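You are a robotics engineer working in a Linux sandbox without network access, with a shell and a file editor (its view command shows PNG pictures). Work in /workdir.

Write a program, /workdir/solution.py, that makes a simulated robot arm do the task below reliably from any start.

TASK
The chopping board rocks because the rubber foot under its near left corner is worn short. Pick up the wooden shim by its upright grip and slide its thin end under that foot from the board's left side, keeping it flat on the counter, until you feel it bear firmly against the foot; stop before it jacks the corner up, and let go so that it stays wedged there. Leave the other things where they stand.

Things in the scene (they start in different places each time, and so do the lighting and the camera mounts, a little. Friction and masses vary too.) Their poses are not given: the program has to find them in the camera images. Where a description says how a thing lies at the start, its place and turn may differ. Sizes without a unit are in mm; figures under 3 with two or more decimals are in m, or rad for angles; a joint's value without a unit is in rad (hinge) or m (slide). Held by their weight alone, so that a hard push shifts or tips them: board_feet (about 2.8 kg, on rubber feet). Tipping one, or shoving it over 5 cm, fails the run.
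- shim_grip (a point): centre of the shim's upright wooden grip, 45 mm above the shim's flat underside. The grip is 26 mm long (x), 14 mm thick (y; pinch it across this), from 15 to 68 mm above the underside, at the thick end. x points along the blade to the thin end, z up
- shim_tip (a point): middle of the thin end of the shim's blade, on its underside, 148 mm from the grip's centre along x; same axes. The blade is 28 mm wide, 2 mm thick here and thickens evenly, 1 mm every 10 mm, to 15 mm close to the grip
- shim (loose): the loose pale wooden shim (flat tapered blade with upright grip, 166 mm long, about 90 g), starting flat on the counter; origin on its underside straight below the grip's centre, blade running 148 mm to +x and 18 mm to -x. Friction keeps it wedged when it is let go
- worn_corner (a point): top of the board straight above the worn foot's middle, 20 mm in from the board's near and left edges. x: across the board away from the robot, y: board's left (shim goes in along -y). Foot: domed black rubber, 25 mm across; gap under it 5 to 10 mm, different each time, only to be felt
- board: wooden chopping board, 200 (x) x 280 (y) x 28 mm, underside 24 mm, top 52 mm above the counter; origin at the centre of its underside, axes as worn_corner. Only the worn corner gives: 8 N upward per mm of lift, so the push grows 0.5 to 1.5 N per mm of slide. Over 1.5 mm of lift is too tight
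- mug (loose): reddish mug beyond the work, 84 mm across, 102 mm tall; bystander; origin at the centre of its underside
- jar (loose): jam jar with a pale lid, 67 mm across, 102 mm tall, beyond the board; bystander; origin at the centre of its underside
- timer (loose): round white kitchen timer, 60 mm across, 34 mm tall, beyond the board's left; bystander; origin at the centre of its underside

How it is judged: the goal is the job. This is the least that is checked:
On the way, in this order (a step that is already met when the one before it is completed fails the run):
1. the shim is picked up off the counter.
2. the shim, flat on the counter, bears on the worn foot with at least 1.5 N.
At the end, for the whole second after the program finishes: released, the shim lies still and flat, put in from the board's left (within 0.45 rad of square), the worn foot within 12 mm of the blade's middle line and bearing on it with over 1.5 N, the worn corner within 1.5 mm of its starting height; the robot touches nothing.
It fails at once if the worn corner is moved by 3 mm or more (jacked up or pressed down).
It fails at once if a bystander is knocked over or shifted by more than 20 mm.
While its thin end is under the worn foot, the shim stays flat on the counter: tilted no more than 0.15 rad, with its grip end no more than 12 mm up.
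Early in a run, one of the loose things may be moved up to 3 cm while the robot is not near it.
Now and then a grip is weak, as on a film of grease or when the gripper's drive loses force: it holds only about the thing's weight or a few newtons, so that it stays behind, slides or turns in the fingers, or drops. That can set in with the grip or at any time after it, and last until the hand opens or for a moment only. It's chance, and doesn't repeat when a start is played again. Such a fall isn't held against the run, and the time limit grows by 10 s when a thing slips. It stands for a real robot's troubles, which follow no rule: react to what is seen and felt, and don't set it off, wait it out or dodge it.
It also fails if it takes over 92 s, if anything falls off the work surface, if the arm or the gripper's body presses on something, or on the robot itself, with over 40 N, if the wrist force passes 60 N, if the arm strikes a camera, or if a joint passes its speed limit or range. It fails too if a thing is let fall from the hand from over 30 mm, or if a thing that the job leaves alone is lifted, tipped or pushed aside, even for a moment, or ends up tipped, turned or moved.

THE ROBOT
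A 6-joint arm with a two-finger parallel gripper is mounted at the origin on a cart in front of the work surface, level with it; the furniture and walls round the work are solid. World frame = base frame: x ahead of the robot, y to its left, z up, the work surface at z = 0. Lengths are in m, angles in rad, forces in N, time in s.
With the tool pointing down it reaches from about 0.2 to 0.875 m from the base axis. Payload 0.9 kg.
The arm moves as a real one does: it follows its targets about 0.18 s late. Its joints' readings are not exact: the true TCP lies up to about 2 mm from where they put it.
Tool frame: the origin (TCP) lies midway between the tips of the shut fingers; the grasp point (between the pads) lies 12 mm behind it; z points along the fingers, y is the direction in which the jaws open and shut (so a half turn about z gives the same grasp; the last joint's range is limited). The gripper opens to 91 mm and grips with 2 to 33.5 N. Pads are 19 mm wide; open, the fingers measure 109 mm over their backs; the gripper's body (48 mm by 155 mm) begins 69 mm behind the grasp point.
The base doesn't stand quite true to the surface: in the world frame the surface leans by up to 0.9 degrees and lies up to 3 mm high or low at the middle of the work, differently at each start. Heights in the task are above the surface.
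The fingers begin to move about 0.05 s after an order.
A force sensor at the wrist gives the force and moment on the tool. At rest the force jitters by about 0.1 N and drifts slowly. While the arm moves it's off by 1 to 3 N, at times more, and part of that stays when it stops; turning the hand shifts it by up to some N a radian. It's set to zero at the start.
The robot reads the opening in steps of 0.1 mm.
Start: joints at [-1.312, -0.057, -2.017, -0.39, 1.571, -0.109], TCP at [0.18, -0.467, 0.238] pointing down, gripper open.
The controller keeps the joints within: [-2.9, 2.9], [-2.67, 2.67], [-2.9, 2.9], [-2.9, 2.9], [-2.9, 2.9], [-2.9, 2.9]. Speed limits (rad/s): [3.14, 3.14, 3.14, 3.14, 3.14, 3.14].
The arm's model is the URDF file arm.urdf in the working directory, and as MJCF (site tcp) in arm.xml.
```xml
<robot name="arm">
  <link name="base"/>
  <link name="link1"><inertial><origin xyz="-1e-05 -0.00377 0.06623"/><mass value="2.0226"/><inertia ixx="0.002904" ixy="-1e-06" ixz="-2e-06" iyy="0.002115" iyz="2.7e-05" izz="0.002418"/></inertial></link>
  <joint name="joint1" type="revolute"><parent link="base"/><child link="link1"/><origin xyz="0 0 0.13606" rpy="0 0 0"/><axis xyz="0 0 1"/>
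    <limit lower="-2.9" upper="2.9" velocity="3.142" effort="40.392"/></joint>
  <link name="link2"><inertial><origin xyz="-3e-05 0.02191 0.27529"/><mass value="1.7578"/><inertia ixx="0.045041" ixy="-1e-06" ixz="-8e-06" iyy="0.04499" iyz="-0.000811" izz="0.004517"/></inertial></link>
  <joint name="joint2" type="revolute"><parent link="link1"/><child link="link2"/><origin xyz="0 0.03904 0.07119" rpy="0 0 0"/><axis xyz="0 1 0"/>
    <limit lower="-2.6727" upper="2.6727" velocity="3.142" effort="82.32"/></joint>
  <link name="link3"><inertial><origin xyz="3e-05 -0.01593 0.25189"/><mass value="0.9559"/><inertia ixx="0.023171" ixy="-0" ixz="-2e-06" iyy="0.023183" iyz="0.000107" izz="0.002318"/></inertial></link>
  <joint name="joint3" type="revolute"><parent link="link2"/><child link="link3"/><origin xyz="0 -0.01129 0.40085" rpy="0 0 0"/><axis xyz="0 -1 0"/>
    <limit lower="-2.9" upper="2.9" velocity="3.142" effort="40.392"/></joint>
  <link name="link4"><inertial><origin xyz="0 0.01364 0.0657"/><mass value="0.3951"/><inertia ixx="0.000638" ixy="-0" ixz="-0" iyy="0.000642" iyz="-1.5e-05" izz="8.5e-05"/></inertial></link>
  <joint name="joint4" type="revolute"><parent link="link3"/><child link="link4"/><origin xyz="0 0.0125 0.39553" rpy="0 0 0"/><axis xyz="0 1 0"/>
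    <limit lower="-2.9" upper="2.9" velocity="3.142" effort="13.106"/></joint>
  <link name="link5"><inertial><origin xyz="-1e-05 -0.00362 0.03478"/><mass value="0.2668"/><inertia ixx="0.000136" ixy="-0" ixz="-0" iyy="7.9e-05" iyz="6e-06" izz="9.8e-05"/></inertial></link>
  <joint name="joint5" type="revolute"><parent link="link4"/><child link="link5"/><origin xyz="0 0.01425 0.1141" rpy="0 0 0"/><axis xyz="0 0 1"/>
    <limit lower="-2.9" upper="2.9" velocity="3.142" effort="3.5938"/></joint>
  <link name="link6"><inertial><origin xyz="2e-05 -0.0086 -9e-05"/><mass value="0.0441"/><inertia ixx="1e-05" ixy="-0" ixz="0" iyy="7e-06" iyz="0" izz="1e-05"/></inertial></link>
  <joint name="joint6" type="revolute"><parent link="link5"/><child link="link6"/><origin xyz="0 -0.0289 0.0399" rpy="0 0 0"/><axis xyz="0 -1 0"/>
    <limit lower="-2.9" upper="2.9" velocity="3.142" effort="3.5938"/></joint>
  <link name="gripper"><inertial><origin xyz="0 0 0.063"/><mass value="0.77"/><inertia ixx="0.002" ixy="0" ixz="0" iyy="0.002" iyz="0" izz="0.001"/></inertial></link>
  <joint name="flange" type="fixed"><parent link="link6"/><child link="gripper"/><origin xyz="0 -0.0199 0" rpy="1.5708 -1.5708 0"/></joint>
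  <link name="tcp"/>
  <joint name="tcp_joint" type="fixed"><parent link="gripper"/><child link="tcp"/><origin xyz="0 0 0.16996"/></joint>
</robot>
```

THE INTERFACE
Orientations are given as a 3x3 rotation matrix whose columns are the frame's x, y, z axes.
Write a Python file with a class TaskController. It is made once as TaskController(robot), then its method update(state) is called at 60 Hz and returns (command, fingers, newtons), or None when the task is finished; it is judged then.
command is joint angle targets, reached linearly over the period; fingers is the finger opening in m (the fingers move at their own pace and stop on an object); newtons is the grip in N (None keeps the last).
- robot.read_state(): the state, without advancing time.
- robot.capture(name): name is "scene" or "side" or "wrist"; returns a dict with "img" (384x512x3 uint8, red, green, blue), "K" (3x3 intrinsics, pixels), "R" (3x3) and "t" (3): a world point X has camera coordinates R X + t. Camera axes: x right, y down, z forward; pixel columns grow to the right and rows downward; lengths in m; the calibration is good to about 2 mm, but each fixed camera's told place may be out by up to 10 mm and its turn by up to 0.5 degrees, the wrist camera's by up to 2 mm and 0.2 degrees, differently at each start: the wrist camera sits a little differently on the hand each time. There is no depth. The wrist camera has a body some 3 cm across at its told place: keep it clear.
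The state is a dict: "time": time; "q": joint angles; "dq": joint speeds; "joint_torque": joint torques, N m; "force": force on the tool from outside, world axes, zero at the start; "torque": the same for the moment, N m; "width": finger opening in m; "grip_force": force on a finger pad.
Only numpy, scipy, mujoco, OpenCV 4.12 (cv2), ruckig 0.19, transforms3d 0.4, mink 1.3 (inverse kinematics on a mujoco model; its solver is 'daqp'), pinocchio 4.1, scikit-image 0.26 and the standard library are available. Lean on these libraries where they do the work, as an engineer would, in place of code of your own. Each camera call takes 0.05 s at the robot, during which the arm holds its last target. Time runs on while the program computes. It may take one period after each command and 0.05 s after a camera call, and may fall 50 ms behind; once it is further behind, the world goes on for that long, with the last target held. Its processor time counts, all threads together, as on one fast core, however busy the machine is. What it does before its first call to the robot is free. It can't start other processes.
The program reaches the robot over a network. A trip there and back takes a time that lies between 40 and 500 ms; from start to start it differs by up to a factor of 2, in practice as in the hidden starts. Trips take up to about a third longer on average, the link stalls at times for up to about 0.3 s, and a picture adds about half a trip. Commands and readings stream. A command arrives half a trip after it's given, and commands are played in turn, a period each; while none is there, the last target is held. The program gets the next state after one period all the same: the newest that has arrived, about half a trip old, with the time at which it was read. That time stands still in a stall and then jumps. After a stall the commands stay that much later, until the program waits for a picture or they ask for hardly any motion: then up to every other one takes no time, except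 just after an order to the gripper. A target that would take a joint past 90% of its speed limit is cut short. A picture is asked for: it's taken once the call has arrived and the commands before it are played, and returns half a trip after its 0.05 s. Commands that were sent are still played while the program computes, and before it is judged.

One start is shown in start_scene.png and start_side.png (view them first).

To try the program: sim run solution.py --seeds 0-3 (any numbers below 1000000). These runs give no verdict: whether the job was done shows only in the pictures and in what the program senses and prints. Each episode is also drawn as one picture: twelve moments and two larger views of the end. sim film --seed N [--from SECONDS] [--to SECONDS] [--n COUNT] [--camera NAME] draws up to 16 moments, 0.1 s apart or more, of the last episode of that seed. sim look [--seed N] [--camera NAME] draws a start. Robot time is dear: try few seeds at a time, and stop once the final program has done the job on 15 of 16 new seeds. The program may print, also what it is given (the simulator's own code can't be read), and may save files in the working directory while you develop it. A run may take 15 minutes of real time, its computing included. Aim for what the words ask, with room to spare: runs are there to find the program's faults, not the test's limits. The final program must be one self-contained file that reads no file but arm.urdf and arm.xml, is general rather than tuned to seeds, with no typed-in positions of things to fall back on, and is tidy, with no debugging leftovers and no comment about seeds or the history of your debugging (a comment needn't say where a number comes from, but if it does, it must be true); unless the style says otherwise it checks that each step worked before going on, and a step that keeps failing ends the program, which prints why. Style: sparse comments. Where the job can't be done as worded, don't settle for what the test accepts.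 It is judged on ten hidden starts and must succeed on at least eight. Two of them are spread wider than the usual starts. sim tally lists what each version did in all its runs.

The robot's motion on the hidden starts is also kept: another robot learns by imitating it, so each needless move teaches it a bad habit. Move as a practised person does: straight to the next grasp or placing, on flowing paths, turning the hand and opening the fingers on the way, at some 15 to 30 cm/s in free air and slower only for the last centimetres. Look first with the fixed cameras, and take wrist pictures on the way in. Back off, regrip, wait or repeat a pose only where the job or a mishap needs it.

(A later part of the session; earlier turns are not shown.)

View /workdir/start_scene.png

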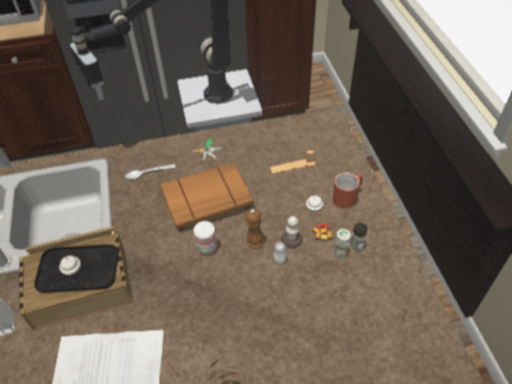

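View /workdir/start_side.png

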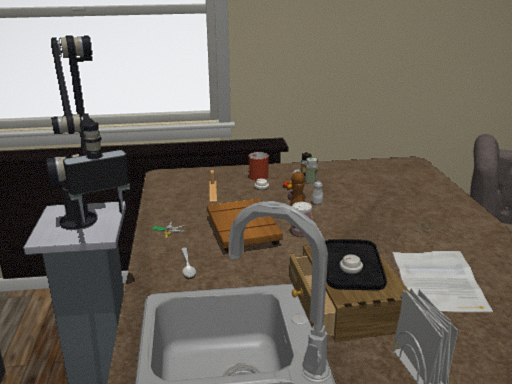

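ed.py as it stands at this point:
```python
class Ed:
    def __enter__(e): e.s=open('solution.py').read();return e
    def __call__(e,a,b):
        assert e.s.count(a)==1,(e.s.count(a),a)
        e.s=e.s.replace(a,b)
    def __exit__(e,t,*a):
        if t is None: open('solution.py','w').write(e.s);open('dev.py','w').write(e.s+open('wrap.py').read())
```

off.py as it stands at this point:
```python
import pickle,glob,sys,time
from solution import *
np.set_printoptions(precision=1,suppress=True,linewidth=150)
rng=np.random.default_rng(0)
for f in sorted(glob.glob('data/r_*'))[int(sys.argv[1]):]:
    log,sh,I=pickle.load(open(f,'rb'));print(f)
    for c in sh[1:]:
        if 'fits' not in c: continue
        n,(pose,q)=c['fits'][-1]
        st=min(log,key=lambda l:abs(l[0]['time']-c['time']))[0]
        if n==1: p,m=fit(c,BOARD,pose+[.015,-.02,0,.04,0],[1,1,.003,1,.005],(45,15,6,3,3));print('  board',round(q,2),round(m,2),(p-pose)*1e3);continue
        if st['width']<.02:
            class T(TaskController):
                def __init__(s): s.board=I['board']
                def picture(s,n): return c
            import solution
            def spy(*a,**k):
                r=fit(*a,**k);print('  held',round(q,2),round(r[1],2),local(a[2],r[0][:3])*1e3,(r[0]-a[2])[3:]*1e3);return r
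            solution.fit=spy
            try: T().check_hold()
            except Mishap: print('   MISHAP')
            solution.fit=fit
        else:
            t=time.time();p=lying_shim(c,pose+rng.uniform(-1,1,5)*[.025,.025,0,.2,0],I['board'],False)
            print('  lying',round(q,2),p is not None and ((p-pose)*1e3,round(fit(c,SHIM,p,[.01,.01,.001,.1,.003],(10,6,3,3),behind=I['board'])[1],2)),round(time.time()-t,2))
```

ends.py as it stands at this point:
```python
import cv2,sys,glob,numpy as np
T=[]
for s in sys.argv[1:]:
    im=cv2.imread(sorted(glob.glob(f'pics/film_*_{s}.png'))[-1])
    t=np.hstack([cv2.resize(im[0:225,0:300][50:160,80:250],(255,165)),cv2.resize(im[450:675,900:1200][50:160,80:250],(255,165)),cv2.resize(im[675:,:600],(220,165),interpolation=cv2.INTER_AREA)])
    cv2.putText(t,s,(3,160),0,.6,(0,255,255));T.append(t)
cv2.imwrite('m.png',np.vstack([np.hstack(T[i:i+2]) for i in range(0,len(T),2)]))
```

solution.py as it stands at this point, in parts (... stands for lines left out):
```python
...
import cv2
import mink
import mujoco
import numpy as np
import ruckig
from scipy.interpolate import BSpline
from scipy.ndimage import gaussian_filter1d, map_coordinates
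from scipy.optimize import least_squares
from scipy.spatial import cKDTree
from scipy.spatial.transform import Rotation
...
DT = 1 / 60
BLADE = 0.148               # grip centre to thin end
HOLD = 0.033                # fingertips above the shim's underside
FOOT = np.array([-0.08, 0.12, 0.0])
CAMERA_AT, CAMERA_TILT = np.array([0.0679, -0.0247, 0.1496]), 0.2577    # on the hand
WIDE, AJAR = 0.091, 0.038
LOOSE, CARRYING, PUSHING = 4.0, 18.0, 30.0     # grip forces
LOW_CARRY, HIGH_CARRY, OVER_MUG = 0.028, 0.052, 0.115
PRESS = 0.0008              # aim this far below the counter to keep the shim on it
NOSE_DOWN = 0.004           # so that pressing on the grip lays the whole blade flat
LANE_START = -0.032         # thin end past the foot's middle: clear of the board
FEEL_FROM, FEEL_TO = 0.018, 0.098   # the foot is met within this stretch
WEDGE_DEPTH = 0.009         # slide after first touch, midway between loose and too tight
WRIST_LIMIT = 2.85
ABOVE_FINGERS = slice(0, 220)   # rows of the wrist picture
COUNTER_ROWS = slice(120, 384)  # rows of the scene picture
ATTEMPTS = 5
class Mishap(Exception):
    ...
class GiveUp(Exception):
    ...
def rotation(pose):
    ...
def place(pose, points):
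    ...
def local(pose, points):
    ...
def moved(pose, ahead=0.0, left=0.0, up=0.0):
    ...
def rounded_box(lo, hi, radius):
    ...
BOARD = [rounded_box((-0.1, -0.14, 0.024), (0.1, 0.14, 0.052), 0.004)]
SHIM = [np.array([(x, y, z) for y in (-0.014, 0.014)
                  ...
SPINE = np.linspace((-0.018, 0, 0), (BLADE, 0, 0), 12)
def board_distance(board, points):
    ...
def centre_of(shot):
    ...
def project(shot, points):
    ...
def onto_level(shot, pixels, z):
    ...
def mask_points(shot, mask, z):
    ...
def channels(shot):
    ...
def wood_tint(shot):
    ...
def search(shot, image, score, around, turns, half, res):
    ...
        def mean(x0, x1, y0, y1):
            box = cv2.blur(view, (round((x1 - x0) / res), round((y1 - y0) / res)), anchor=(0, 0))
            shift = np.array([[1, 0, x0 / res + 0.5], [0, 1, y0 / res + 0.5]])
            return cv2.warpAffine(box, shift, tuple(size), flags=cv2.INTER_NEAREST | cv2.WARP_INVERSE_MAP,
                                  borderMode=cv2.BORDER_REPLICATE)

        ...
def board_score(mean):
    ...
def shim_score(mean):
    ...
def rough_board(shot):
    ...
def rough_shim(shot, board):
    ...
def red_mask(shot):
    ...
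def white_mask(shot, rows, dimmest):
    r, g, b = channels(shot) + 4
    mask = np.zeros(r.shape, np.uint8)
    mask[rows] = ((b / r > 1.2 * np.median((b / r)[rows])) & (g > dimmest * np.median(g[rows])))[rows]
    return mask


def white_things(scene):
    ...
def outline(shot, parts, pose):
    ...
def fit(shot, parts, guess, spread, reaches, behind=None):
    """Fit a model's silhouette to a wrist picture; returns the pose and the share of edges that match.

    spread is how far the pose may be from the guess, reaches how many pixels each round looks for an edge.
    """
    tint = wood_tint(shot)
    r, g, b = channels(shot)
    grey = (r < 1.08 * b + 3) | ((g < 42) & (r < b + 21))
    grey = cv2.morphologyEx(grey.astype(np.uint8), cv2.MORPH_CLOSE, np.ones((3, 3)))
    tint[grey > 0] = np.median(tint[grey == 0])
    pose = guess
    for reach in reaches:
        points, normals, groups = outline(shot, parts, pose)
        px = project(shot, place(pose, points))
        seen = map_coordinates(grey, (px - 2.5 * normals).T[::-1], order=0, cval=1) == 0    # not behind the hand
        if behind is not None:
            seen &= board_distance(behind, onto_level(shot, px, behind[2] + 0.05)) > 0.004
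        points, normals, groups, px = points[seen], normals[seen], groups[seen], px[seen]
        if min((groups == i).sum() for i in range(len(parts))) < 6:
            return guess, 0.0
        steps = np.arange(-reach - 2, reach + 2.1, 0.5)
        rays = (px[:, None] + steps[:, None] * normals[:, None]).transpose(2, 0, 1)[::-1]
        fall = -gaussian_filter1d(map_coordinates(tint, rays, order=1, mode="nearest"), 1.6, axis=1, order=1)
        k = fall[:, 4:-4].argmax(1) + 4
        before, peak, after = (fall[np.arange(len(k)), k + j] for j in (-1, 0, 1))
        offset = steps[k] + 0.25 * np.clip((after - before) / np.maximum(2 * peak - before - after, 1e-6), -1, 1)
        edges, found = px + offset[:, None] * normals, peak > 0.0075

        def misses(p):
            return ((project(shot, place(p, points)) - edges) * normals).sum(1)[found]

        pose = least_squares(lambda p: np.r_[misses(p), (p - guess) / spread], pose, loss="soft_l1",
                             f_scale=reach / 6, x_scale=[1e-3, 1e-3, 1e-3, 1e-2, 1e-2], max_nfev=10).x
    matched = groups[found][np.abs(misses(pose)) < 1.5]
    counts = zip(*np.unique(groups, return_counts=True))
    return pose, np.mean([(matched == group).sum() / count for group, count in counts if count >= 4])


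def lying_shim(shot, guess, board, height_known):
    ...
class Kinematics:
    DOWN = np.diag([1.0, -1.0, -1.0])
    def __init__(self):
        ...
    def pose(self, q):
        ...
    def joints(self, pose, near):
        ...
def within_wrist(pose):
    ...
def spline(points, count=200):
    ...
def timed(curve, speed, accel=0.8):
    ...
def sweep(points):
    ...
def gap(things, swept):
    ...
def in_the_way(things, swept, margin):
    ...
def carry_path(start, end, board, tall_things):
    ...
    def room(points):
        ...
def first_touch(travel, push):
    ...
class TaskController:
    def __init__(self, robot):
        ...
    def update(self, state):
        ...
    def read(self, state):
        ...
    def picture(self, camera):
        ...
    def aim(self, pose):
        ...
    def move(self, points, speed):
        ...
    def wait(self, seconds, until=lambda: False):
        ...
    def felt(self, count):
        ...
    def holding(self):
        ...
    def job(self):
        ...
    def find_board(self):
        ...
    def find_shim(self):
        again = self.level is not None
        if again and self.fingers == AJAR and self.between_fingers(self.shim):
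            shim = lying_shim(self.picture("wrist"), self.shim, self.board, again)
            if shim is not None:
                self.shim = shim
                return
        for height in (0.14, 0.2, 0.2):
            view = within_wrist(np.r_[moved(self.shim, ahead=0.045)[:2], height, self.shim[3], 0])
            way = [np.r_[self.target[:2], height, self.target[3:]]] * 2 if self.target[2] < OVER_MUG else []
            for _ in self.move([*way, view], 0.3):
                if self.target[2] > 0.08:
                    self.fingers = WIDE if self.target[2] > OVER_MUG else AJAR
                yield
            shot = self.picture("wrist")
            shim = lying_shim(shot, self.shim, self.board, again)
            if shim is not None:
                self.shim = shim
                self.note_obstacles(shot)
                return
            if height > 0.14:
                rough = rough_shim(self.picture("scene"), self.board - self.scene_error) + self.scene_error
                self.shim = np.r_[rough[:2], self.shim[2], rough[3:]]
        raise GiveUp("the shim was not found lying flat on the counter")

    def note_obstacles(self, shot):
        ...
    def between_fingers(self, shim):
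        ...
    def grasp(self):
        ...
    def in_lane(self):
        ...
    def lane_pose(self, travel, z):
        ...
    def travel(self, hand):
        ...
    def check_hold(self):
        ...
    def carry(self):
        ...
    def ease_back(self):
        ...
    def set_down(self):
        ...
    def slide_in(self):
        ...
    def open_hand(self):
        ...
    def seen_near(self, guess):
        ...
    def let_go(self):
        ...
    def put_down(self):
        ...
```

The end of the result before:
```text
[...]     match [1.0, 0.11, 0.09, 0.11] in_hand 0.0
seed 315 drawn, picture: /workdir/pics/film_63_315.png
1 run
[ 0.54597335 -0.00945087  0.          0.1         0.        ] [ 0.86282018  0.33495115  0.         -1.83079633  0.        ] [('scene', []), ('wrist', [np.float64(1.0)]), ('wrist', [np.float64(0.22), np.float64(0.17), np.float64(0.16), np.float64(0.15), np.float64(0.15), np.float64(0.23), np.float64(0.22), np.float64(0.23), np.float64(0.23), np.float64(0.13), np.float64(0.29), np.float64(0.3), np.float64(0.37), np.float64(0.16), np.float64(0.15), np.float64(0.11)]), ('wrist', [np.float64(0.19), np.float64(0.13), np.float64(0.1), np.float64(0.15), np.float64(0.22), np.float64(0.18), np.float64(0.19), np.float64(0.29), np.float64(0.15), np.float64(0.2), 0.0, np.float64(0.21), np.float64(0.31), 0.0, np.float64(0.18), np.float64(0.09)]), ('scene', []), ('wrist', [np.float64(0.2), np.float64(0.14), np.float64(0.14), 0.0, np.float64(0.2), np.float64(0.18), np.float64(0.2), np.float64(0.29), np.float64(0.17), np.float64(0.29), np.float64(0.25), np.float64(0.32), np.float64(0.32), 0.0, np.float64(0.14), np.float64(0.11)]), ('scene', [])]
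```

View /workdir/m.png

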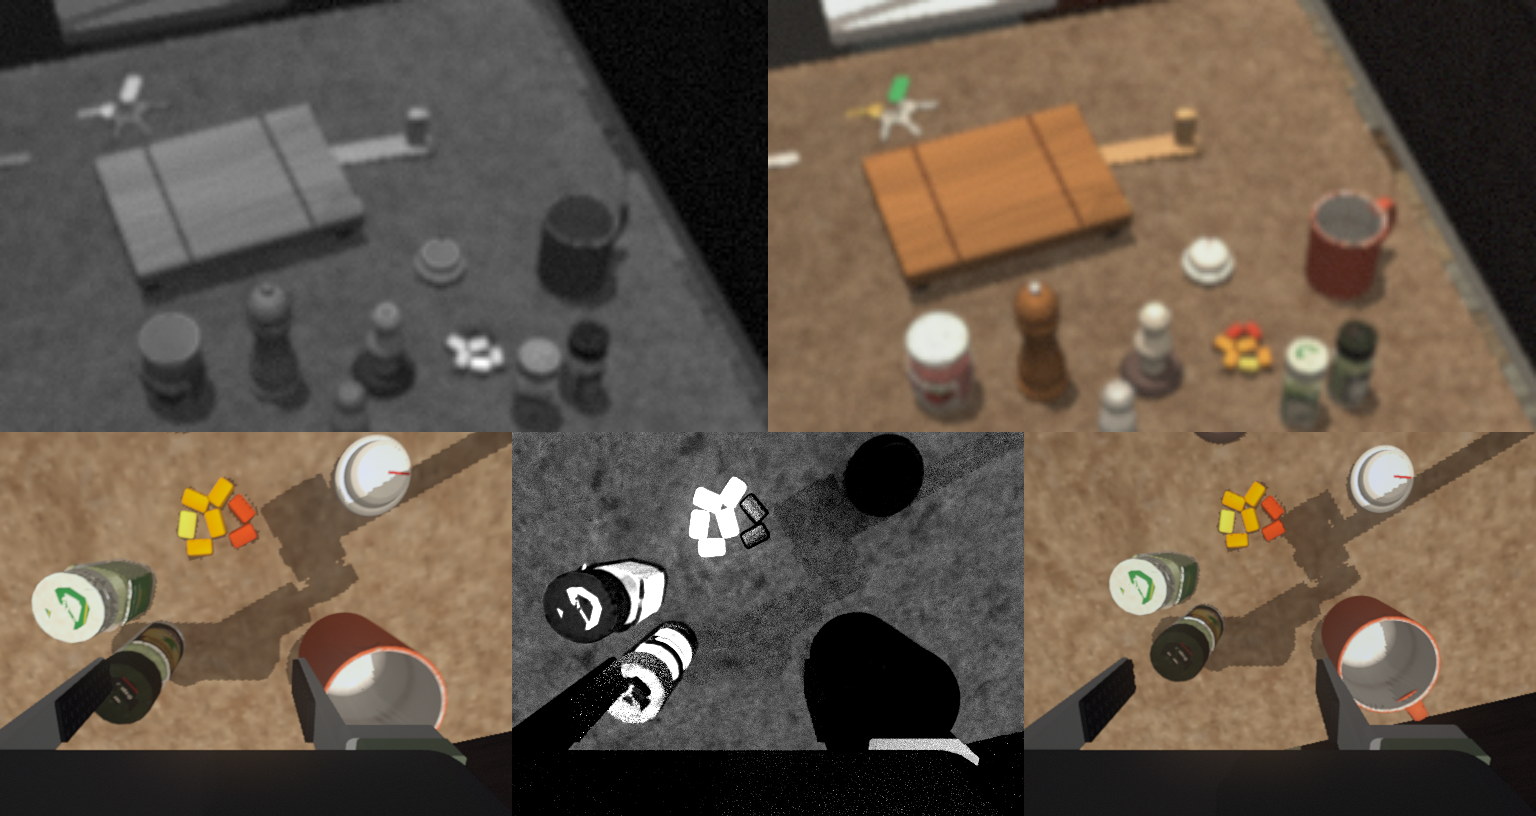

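```bash
cd /workdir; ls pics/look_* | wc -l; seq 400 469 | xargs -P1 -I{} sim look --seed {} >/dev/null; ls pics/look_* | wc -l; cp solution.py v17.py; python - <<'E'
from ed import Ed
with Ed() as rep:
  a=rep.s.index('def rough_shim');b=rep.s.index('def red_mask')
  rep.s=rep.s[:a]+'''def rough_shim(shot, board, not_at=()):
    """The likeliest place of the shim left of the board, other than where some poses put it."""
    _, g, b = channels(shot)
    pale = g - 0.8 * b
    pale = np.clip(pale - np.median(pale[COUNTER_ROWS]), 0, 25)
    pale[cv2.dilate((b < 0.4 * g).astype(np.uint8), np.ones((5, 5))) > 0] = 0    # gaudy yellow, not wood
    for pose, points in ((board, BOARD[0]), *((pose, 1.5 * SHIM[0]) for pose in not_at)):
        cv2.fillConvexPoly(pale, cv2.convexHull(project(shot, place(pose, points)).round().astype(np.int32)), 0)
    beside = moved(board, left=0.37, up=0.006) - [0, 0, 0, np.pi / 2, 0]
    return search(shot, pale, shim_score, beside, np.arange(-1.2, 1.21, 0.07), (0.38, 0.38), 0.004)[0]


'''+rep.s[b:]
E
cat > marg.py <<'E'
import pickle,glob,solution,v17
from solution import *
d=pickle.load(open(sorted(glob.glob('data/start*'))[0],'rb'))['scene']
C=[dict(d,img=cv2.imread(f)[...,::-1].copy()) for f in sorted(glob.glob('pics/look_*'))]
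C+=[pickle.load(open(f,'rb'))[1][0] for f in sorted(glob.glob('data/r_*'))[-8:]]
sc=[];S=search
def spy(*a):
    r=S(*a);sc.append(r[1]);return r
solution.search=spy;R=[]
for c in C:
    b=rough_board(c);s=rough_shim(c,b);s2=rough_shim(c,b,[s]);o=v17.rough_shim(c,b)
    im=c['img'].copy()
    for p,col in((s2,(255,0,0)),(s,(0,0,255))): cv2.polylines(im,[cv2.convexHull((project(c,place(p,SHIM[0]))*16).astype(np.int32))],True,col,1,8,4)
    R.append((sc[-2]/sc[-1],sc[-2],np.linalg.norm((s-o)[:2]),np.linalg.norm(s[:2]),im[110:270,140:400]))
R.sort(key=lambda r:r[0]);print([tuple(np.round(r[:3],3).tolist()) for r in R[:15]],len(R));print(sorted(round(r[2],3) for r in R)[-8:],max(r[3] for r in R))
R=R[:15]+sorted(R,key=lambda r:-r[2])[:10]
cv2.imwrite('m.png',np.vstack([np.hstack([r[-1] for r in R[i:i+5]]) for i in range(0,25,5)])[...,::-1])
E
python marg.py
```

View /workdir/m.png

```text
24
94
[(1.009, 10.668, 0.004), (1.013, 12.701, 0.0), (1.016, 14.413, 0.005), (1.017, 13.252, 0.004), (1.019, 14.029, 0.554), (1.023, 10.551, 0.016), (1.024, 13.885, 0.004), (1.024, 15.01, 0.004), (1.025, 10.161, 0.006), (1.032, 10.372, 0.004), (1.034, 12.814, 0.0), (1.037, 13.297, 0.444), (1.058, 13.13, 0.036), (1.065, 14.569, 0.004), (1.068, 15.029, 0.535)] 102
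[np.float64(0.475), np.float64(0.491), np.float64(0.511), np.float64(0.535), np.float64(0.554), np.float64(0.554), np.float64(0.562), np.float64(0.564)] 0.8784005939186658
```

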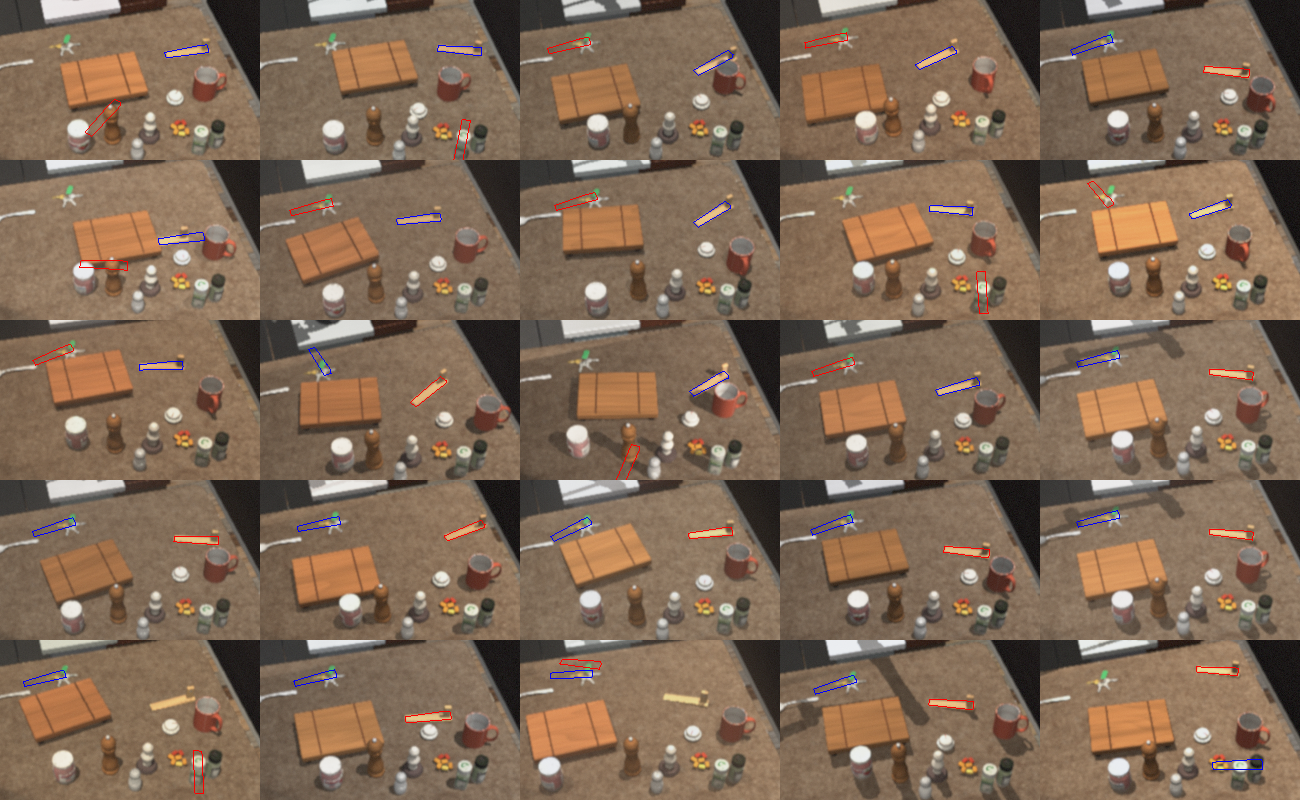

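```bash
cd /workdir; python - <<'E'
from ed import Ed
with Ed() as rep:
  rep('''    pale = g - 0.8 * b
    pale = np.clip(pale - np.median(pale[COUNTER_ROWS]), 0, 25)
''','''    pale = np.clip(g - 0.8 * b, 0, 255)
    pale = np.clip(pale - cv2.medianBlur(pale.astype(np.uint8), 61), 0, 35)
''')
  rep('''            box = cv2.blur(view, (round((x1 - x0) / res), round((y1 - y0) / res)), anchor=(0, 0))
''','''            cells = round((x1 - x0) / res), round((y1 - y0) / res)
            box = cv2.blur(view, cells, anchor=(0, 0), borderType=cv2.BORDER_CONSTANT)
''')
  rep('''flags=cv2.INTER_NEAREST | cv2.WARP_INVERSE_MAP,
                                  borderMode=cv2.BORDER_REPLICATE)''','''flags=cv2.INTER_NEAREST | cv2.WARP_INVERSE_MAP)''')
E
python marg.py
```

View /workdir/m.png

```text
[(1.195, 15.392, 0.487), (1.243, 18.345, 0.365), (1.252, 22.194, 0.0), (1.285, 24.569, 0.0), (1.379, 21.4, 0.0), (1.462, 25.024, 0.0), (1.503, 21.206, 0.564), (1.533, 18.909, 0.004), (1.535, 21.286, 0.0), (1.56, 20.669, 0.005), (1.578, 20.387, 0.0), (1.592, 21.26, 0.01), (1.606, 24.009, 0.0), (1.61, 21.577, 0.004), (1.62, 21.856, 0.0)] 102
[np.float64(0.006), np.float64(0.006), np.float64(0.008), np.float64(0.01), np.float64(0.016), np.float64(0.365), np.float64(0.487), np.float64(0.564)] 0.691814224272139
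```

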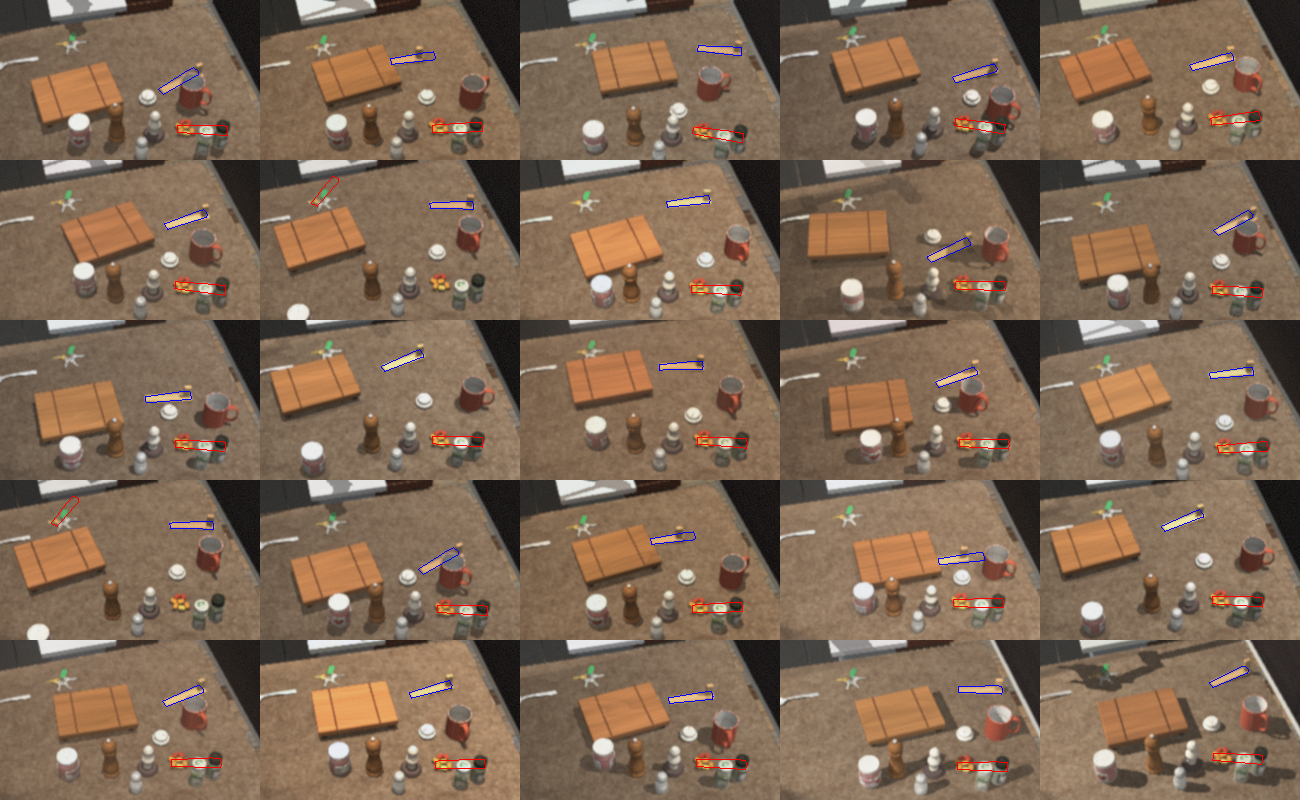

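```bash
cd /workdir; python - <<'E'
from ed import Ed
with Ed() as rep:
  rep('''    pale[cv2.dilate((b < 0.4 * g).astype(np.uint8), np.ones((5, 5))) > 0] = 0    # gaudy yellow, not wood
''','''    pale[(b < 0.52 * g) | (b > 0.84 * g)] = 0       # too yellow or too white for wood
''')
  rep("for height in (0.14, 0.2, 0.2):","looked_at = []\n        for height in (0.14, 0.2, 0.2, 0.2):")
  rep('''            if height > 0.14:
                rough = rough_shim(self.picture("scene"), self.board - self.scene_error) + self.scene_error
                self.shim = np.r_[rough[:2], self.shim[2], rough[3:]]
''','''            if height > 0.14:
                looked_at.append(self.shim - self.scene_error)
                rough = rough_shim(self.picture("scene"), self.board - self.scene_error, looked_at[again:])
                self.shim = np.r_[(rough + self.scene_error)[:2], self.shim[2], rough[3:]]
''')
  rep('''        looked_at = []
        for height in (0.14, 0.2, 0.2, 0.2):''','''        wrong, from_scene = [], not again
        for height in (0.14, 0.2, 0.2, 0.2):''')
  rep('''                looked_at.append(self.shim - self.scene_error)
''','''                if from_scene:
                    wrong.append(self.shim - self.scene_error)
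                from_scene = True
''')
  rep("looked_at[again:]","wrong")
  rep('''    return search(shot, pale, shim_score, beside, np.arange(-1.2, 1.21, 0.07), (0.38, 0.38), 0.004)[0]''','''    return search(shot, pale, shim_score, beside, np.arange(-1.2, 1.21, 0.07), (0.42, 0.38), 0.004)[0]''')
E
python marg.py; python - <<'E'
import pickle,glob,v17
from solution import *
d=pickle.load(open(sorted(glob.glob('data/start*'))[0],'rb'))['scene']
print(max(np.abs(rough_board(c)-v17.rough_board(c)).max() for c in (dict(d,img=cv2.imread(f)[...,::-1].copy()) for f in glob.glob('pics/look_*'))))
E
python off.py 0 2>&1| grep -E "False|MISH|Error"
```

View /workdir/m.png

```text
[(1.219, 15.418, 0.494), (1.326, 18.345, 0.365), (1.408, 21.206, 0.564), (1.422, 21.4, 0.0), (1.514, 21.856, 0.0), (1.526, 21.47, 0.006), (1.615, 24.569, 0.0), (1.616, 22.859, 0.0), (1.63, 24.07, 0.0), (1.644, 21.26, 0.01), (1.651, 18.909, 0.004), (1.654, 20.399, 0.0), (1.657, 22.804, 0.0), (1.658, 24.937, 0.0), (1.662, 22.571, 0.0)] 102
[np.float64(0.006), np.float64(0.006), np.float64(0.008), np.float64(0.01), np.float64(0.016), np.float64(0.365), np.float64(0.494), np.float64(0.564)] 0.691814224272139
0.0
   MISHAP
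   MISHAP
   MISHAP
  lying 0.11 False 0.38
  lying 0.09 False 0.34
  lying 0.11 False 0.34
```

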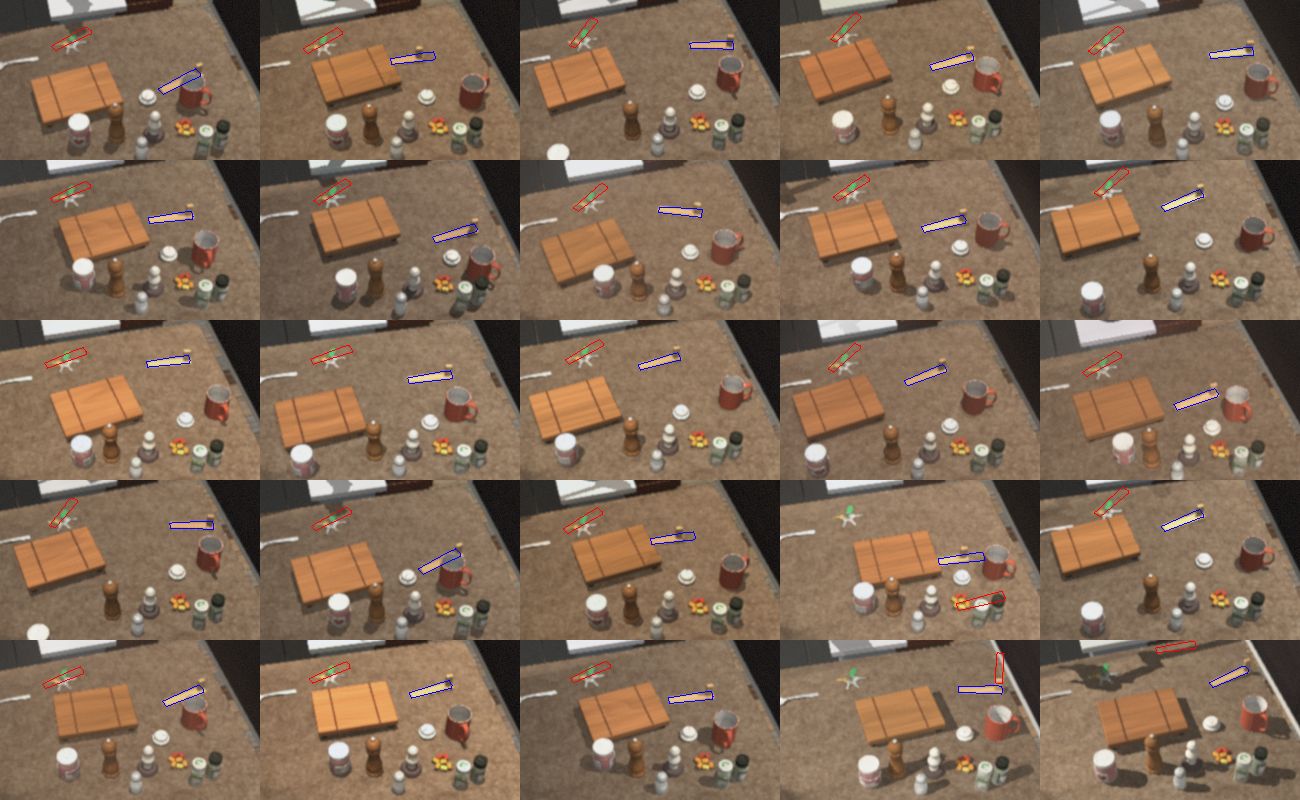

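```bash
cd /workdir; python - <<'E'
from ed import Ed
with Ed() as rep:
  rep('''    pale[(b < 0.52 * g) | (b > 0.84 * g)] = 0       # too yellow or too white for wood
''','''    pale[(b < 0.52 * g) | (b > 0.84 * g) | (r < 0.92 * g)] = 0      # too yellow, white or green for wood
''')
  rep('''    _, g, b = channels(shot)
    pale''','''    r, g, b = channels(shot)
    pale''')
E
python marg.py | cut -c1-260; sim run solution.py --seeds 315 | grep -v drawn;  sim run solution.py --seeds 500-507 | grep -v drawn; python ends.py 315 315 $(seq 500 507)
```

View /workdir/m.png

```text
[(2.293, 20.608, 0.005), (2.325, 15.418, 0.494), (2.407, 21.198, 0.006), (2.529, 23.563, 0.004), (2.633, 25.107, 0.0), (2.636, 22.286, 0.004), (2.646, 23.77, 0.004), (2.673, 20.399, 0.0), (2.673, 21.632, 0.004), (2.677, 20.54, 0.0), (2.712, 18.345, 0.365), (2.
[np.float64(0.006), np.float64(0.006), np.float64(0.008), np.float64(0.01), np.float64(0.016), np.float64(0.365), np.float64(0.494), np.float64(0.564)] 0.691814224272139
seed 315: ran (25.76 s, 0.28 s of it while the program computed)
  peaks (forces smoothed over 0.04 s; joint_speed as a share of its limit): {'wrist_N': 11.7, 'joint_speed': 0.29}
  printed:
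    Wedged 8.0 mm past first touch, with 4.4 N more push; the foot is 1.1 mm off the blade's middle line
1 run
seed 500: ran (20.92 s, 0.16 s of it while the program computed)
  peaks (forces smoothed over 0.04 s; joint_speed as a share of its limit): {'wrist_N': 8.87, 'joint_speed': 0.29}
  printed:
    Wedged 8.0 mm past first touch, with 3.4 N more push; the foot is 0.3 mm off the blade's middle line
seed 501: ran (32.16 s, 0.23 s of it while the program computed)
  peaks (forces smoothed over 0.04 s; joint_speed as a share of its limit): {'wrist_N': 12.36, 'joint_speed': 0.31}
  printed:
    At 9.5 s the shim slipped in the fingers; trying again
    Wedged 8.0 mm past first touch, with 4.3 N more push; the foot is 1.5 mm off the blade's middle line
seed 502: ran (20.82 s, 0.15 s of it while the program computed)
  peaks (forces smoothed over 0.04 s; joint_speed as a share of its limit): {'wrist_N': 8.67, 'joint_speed': 0.28}
  printed:
    Wedged 8.0 mm past first touch, with 2.7 N more push; the foot is 0.3 mm off the blade's middle line
seed 503: ran (25.55 s, 0.15 s of it while the program computed)
  peaks (forces smoothed over 0.04 s; joint_speed as a share of its limit): {'wrist_N': 7.54, 'joint_speed': 0.35}
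  printed:
    Wedged 8.0 mm past first touch, with 3.6 N more push; the foot is 1.7 mm off the blade's middle line
seed 504: ran (23.98 s, 0.14 s of it while the program computed)
  peaks (forces smoothed over 0.04 s; joint_speed as a share of its limit): {'wrist_N': 12.72, 'joint_speed': 0.27}
  printed:
    Wedged 8.0 mm past first touch, with 3.8 N more push; the foot is 2.3 mm off the blade's middle line
seed 505: ran (24.96 s, 0.13 s of it while the program computed)
  peaks (forces smoothed over 0.04 s; joint_speed as a share of its limit): {'wrist_N': 11.47, 'joint_speed': 0.33}
  printed:
    Wedged 8.0 mm past first touch, with 4.6 N more push; the foot is 1.3 mm off the blade's middle line
seed 506: ran (29.24 s, 0.22 s of it while the program computed)
  peaks (forces smoothed over 0.04 s; joint_speed as a share of its limit): {'wrist_N': 8.14, 'joint_speed': 0.29}
  printed:
    At 10.1 s the shim slipped in the fingers; trying again
    Wedged 8.0 mm past first touch, with 3.3 N more push; the foot is 0.3 mm off the blade's middle line
seed 507: ran (22.33 s, 0.23 s of it while the program computed)
  peaks (forces smoothed over 0.04 s; joint_speed as a share of its limit): {'wrist_N': 10.87, 'joint_speed': 0.3}
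  printed:
    At 10.7 s the shim slipped while sliding; trying again
    Wedged 8.0 mm past first touch, with 4.5 N more push; the foot is 0.5 mm off the blade's middle line
8 run
```

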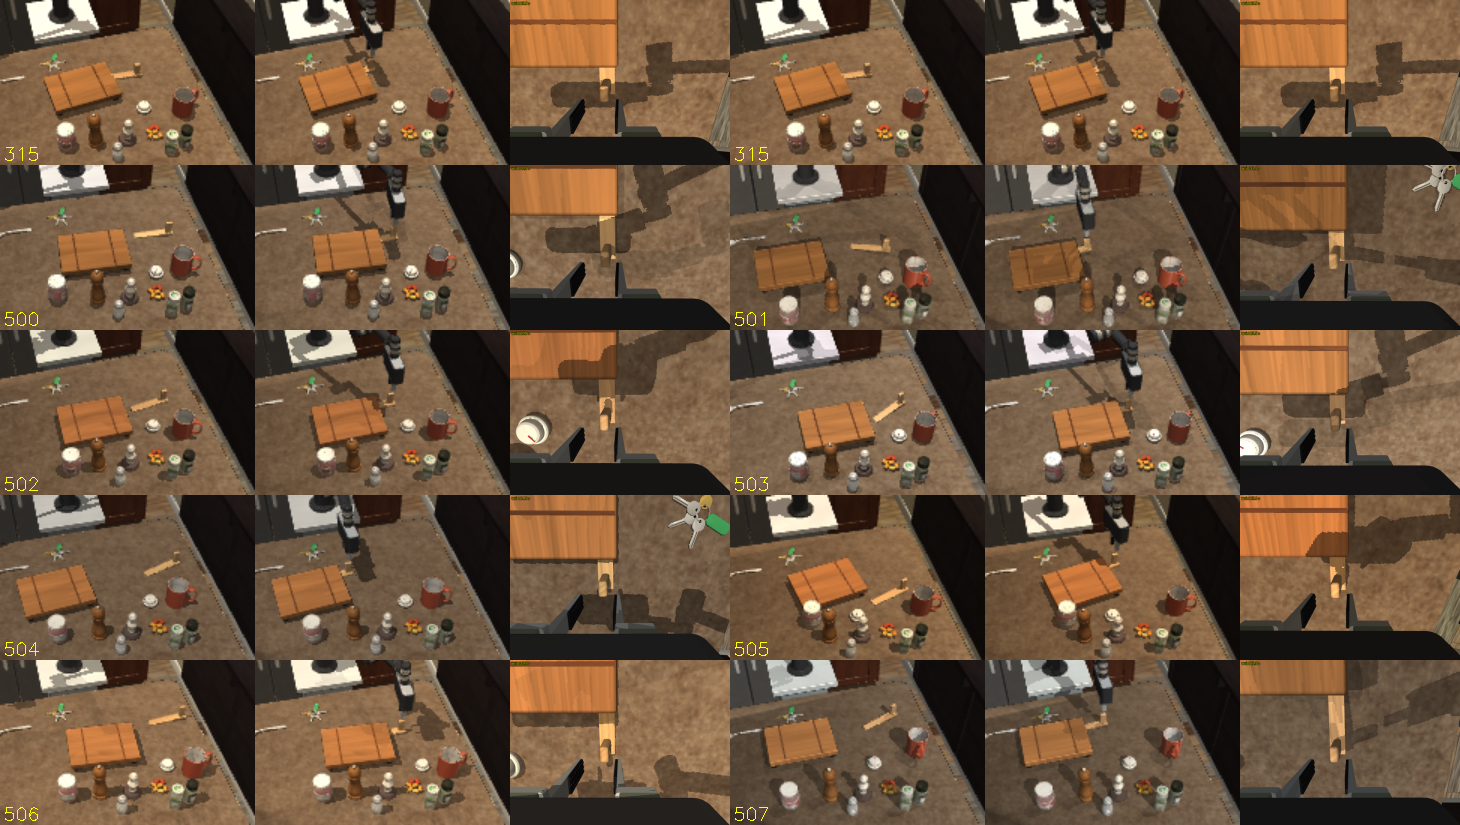

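```bash
cd /workdir; python - <<'E'
import cv2,numpy as np,subprocess
R=[]
for seed,a,b in ((501,7.4,9.6),(506,7.9,10.2),(507,9.0,11.0)):
    p=subprocess.run(f'sim film --seed {seed} --from {a} --to {b} --n 16 --camera wrist',shell=True,capture_output=True,text=True).stdout.split()[-1]
    im=cv2.imread(p);T=[im[225*i:225*i+225,300*j:300*j+300][:200,70:170] for i in range(4) for j in range(4)][1::2]
    R.append(cv2.resize(np.hstack(T),None,fx=1.8,fy=1.8))
cv2.imwrite('m2.png',np.vstack(R))
E
sim run solution.py --seeds 508-515 | grep -v drawn; python ends.py $(seq 508 515); sim tally | tail -2
```

View /workdir/m2.png

View /workdir/m.png

```text
seed 508: ran (22.83 s, 0.14 s of it while the program computed)
  peaks (forces smoothed over 0.04 s; joint_speed as a share of its limit): {'wrist_N': 9.69, 'joint_speed': 0.32}
  printed:
    Wedged 8.0 mm past first touch, with 4.5 N more push; the foot is 0.1 mm off the blade's middle line
seed 509: ran (25.95 s, 0.14 s of it while the program computed)
  peaks (forces smoothed over 0.04 s; joint_speed as a share of its limit): {'wrist_N': 9.18, 'joint_speed': 0.29}
  printed:
    Wedged 8.0 mm past first touch, with 3.8 N more push; the foot is 0.4 mm off the blade's middle line
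seed 510: ran (20.43 s, 0.14 s of it while the program computed)
  peaks (forces smoothed over 0.04 s; joint_speed as a share of its limit): {'wrist_N': 7.91, 'joint_speed': 0.28}
  printed:
    Wedged 8.0 mm past first touch, with 3.4 N more push; the foot is 0.1 mm off the blade's middle line
seed 511: ran (26.83 s, 0.14 s of it while the program computed)
  peaks (forces smoothed over 0.04 s; joint_speed as a share of its limit): {'wrist_N': 15.29, 'joint_speed': 0.27}
  printed:
    Wedged 8.0 mm past first touch, with 4.6 N more push; the foot is 1.4 mm off the blade's middle line
seed 512: ran (22.37 s, 0.15 s of it while the program computed)
  peaks (forces smoothed over 0.04 s; joint_speed as a share of its limit): {'wrist_N': 8.81, 'joint_speed': 0.31}
  printed:
    Wedged 8.0 mm past first touch, with 3.2 N more push; the foot is 0.1 mm off the blade's middle line
seed 513: ran (19.45 s, 0.14 s of it while the program computed)
  peaks (forces smoothed over 0.04 s; joint_speed as a share of its limit): {'wrist_N': 8.5, 'joint_speed': 0.3}
  printed:
    Wedged 8.0 mm past first touch, with 4.1 N more push; the foot is 0.5 mm off the blade's middle line
seed 514: ran (22.54 s, 0.14 s of it while the program computed)
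  peaks (forces smoothed over 0.04 s; joint_speed as a share of its limit): {'wrist_N': 10.33, 'joint_speed': 0.31}
  printed:
    Wedged 8.0 mm past first touch, with 3.4 N more push; the foot is 1.7 mm off the blade's middle line
seed 515: ran (23.07 s, 0.13 s of it while the program computed)
  peaks (forces smoothed over 0.04 s; joint_speed as a share of its limit): {'wrist_N': 11.86, 'joint_speed': 0.25}
  printed:
    Wedged 8.0 mm past first touch, with 4.0 N more push; the foot is 1.0 mm off the blade's middle line
8 run
version 18, dev.py: 1 runs, on seeds 315; peak wrist force 1 N, highest fall 0 mm, largest shift of a thing to be left alone 0 mm
version 19, solution.py as it stands: 17 runs, on seeds 315,500-515; peak wrist force 15 N, highest fall 0 mm, largest shift of a thing to be left alone 0 mm
```

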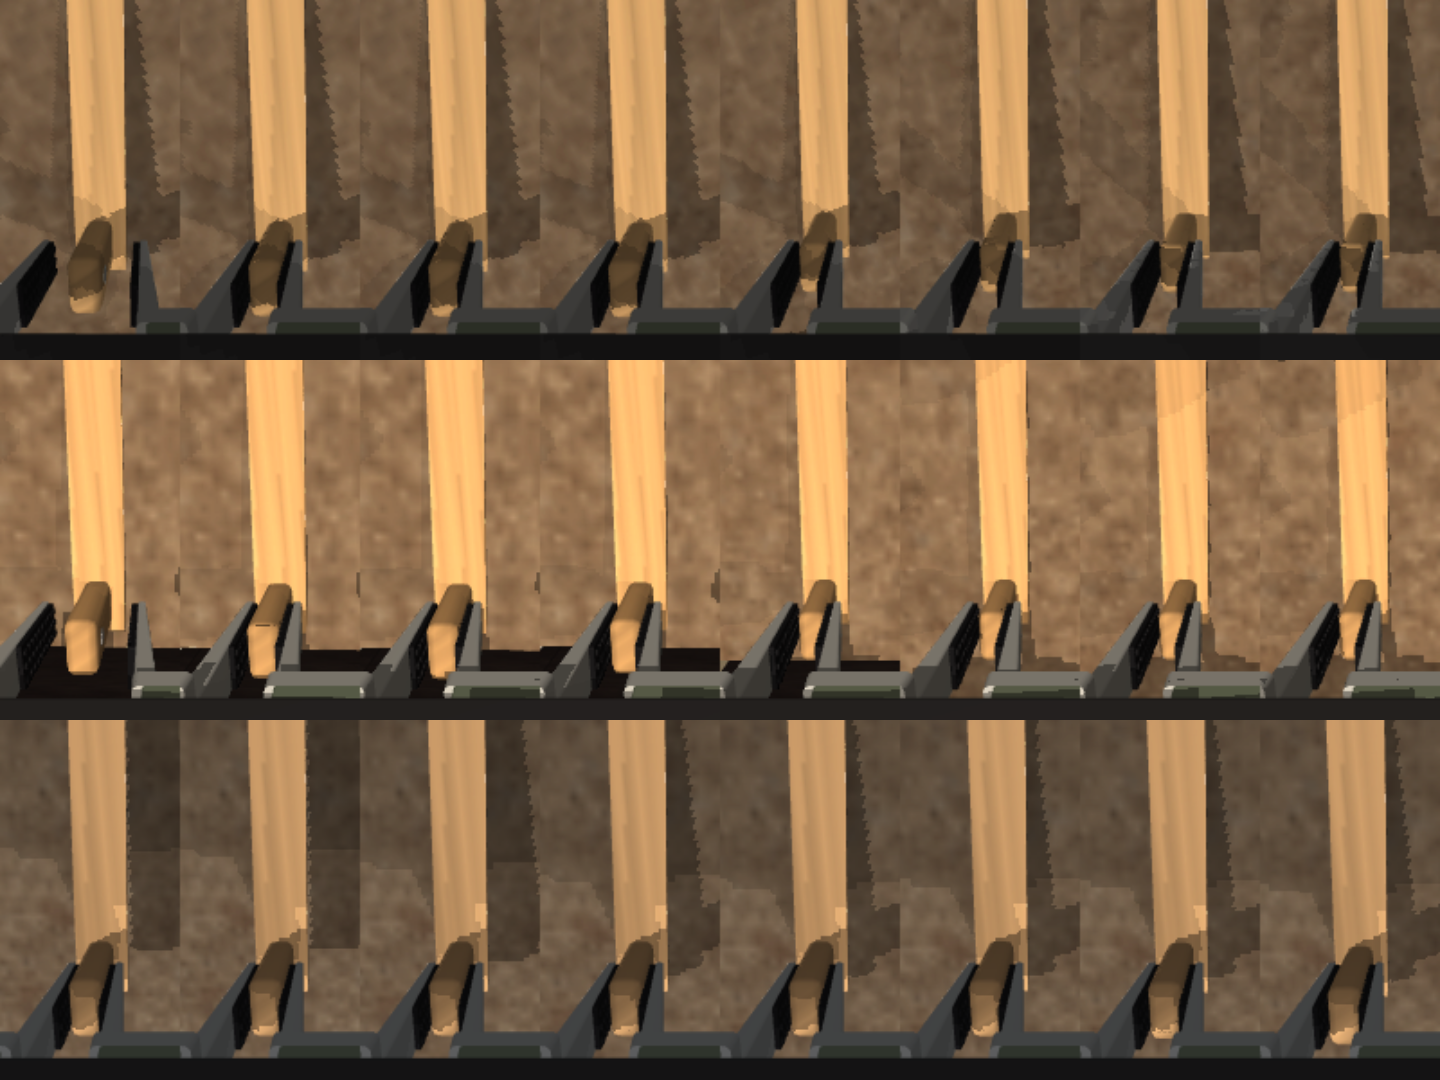

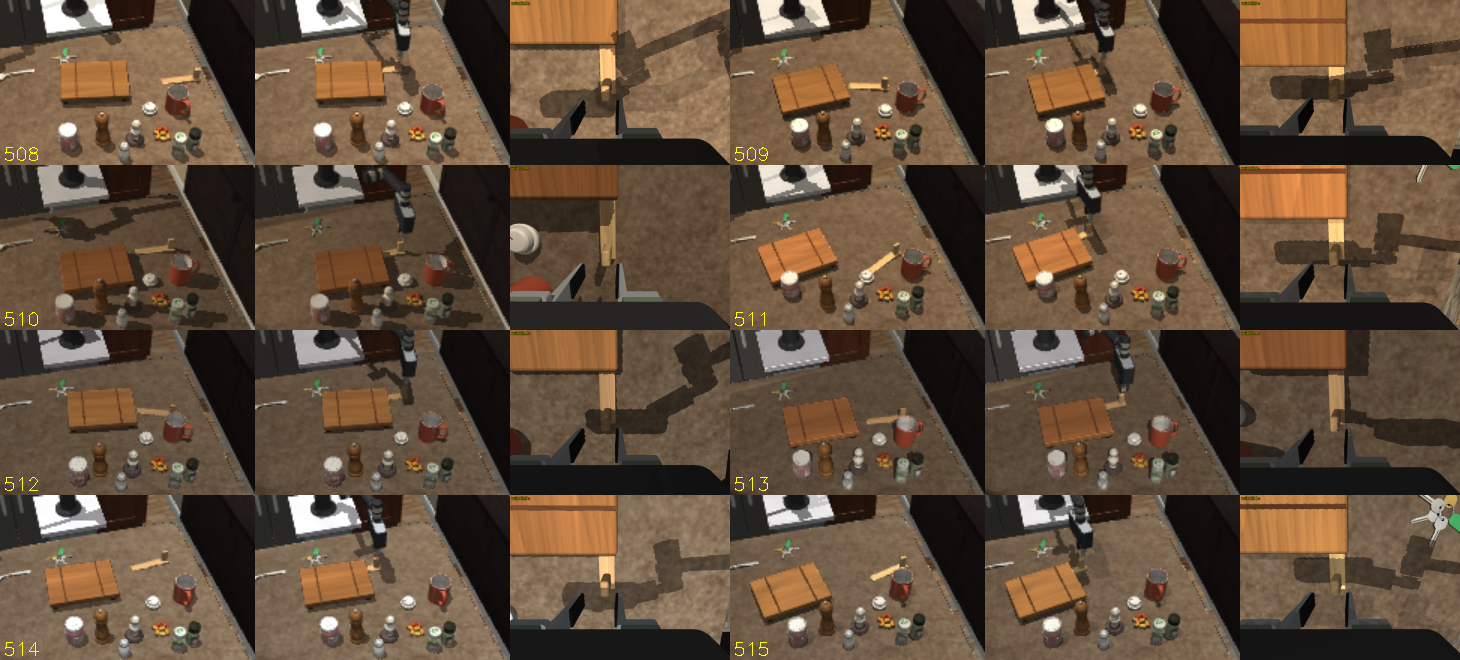

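```bash
cd /workdir; mkdir -p scratch; for f in *.py *.bak *.txt m*.png i*.png data; do [ $f != solution.py ] && mv $f scratch/; done; rm -rf __pycache__; ls; awk 'length>120' solution.py; grep -n "^import\|^from\|xml" solution.py; sim tally solution.py | tail -1
```

```text
arm.urdf
arm.xml
pics
scratch
solution.py
start_scene.png
start_side.png
6:import cv2
7:import mink
8:import mujoco
9:import numpy as np
10:import ruckig
11:from scipy.interpolate import BSpline
12:from scipy.ndimage import gaussian_filter1d, map_coordinates
13:from scipy.optimize import least_squares
14:from scipy.spatial import cKDTree
15:from scipy.spatial.transform import Rotation
283:        self.model = mujoco.MjModel.from_xml_path("arm.xml")
version 19, solution.py as it stands: 17 runs, on seeds 315,500-515; peak wrist force 15 N, highest fall 0 mm, largest shift of a thing to be left alone 0 mm
```

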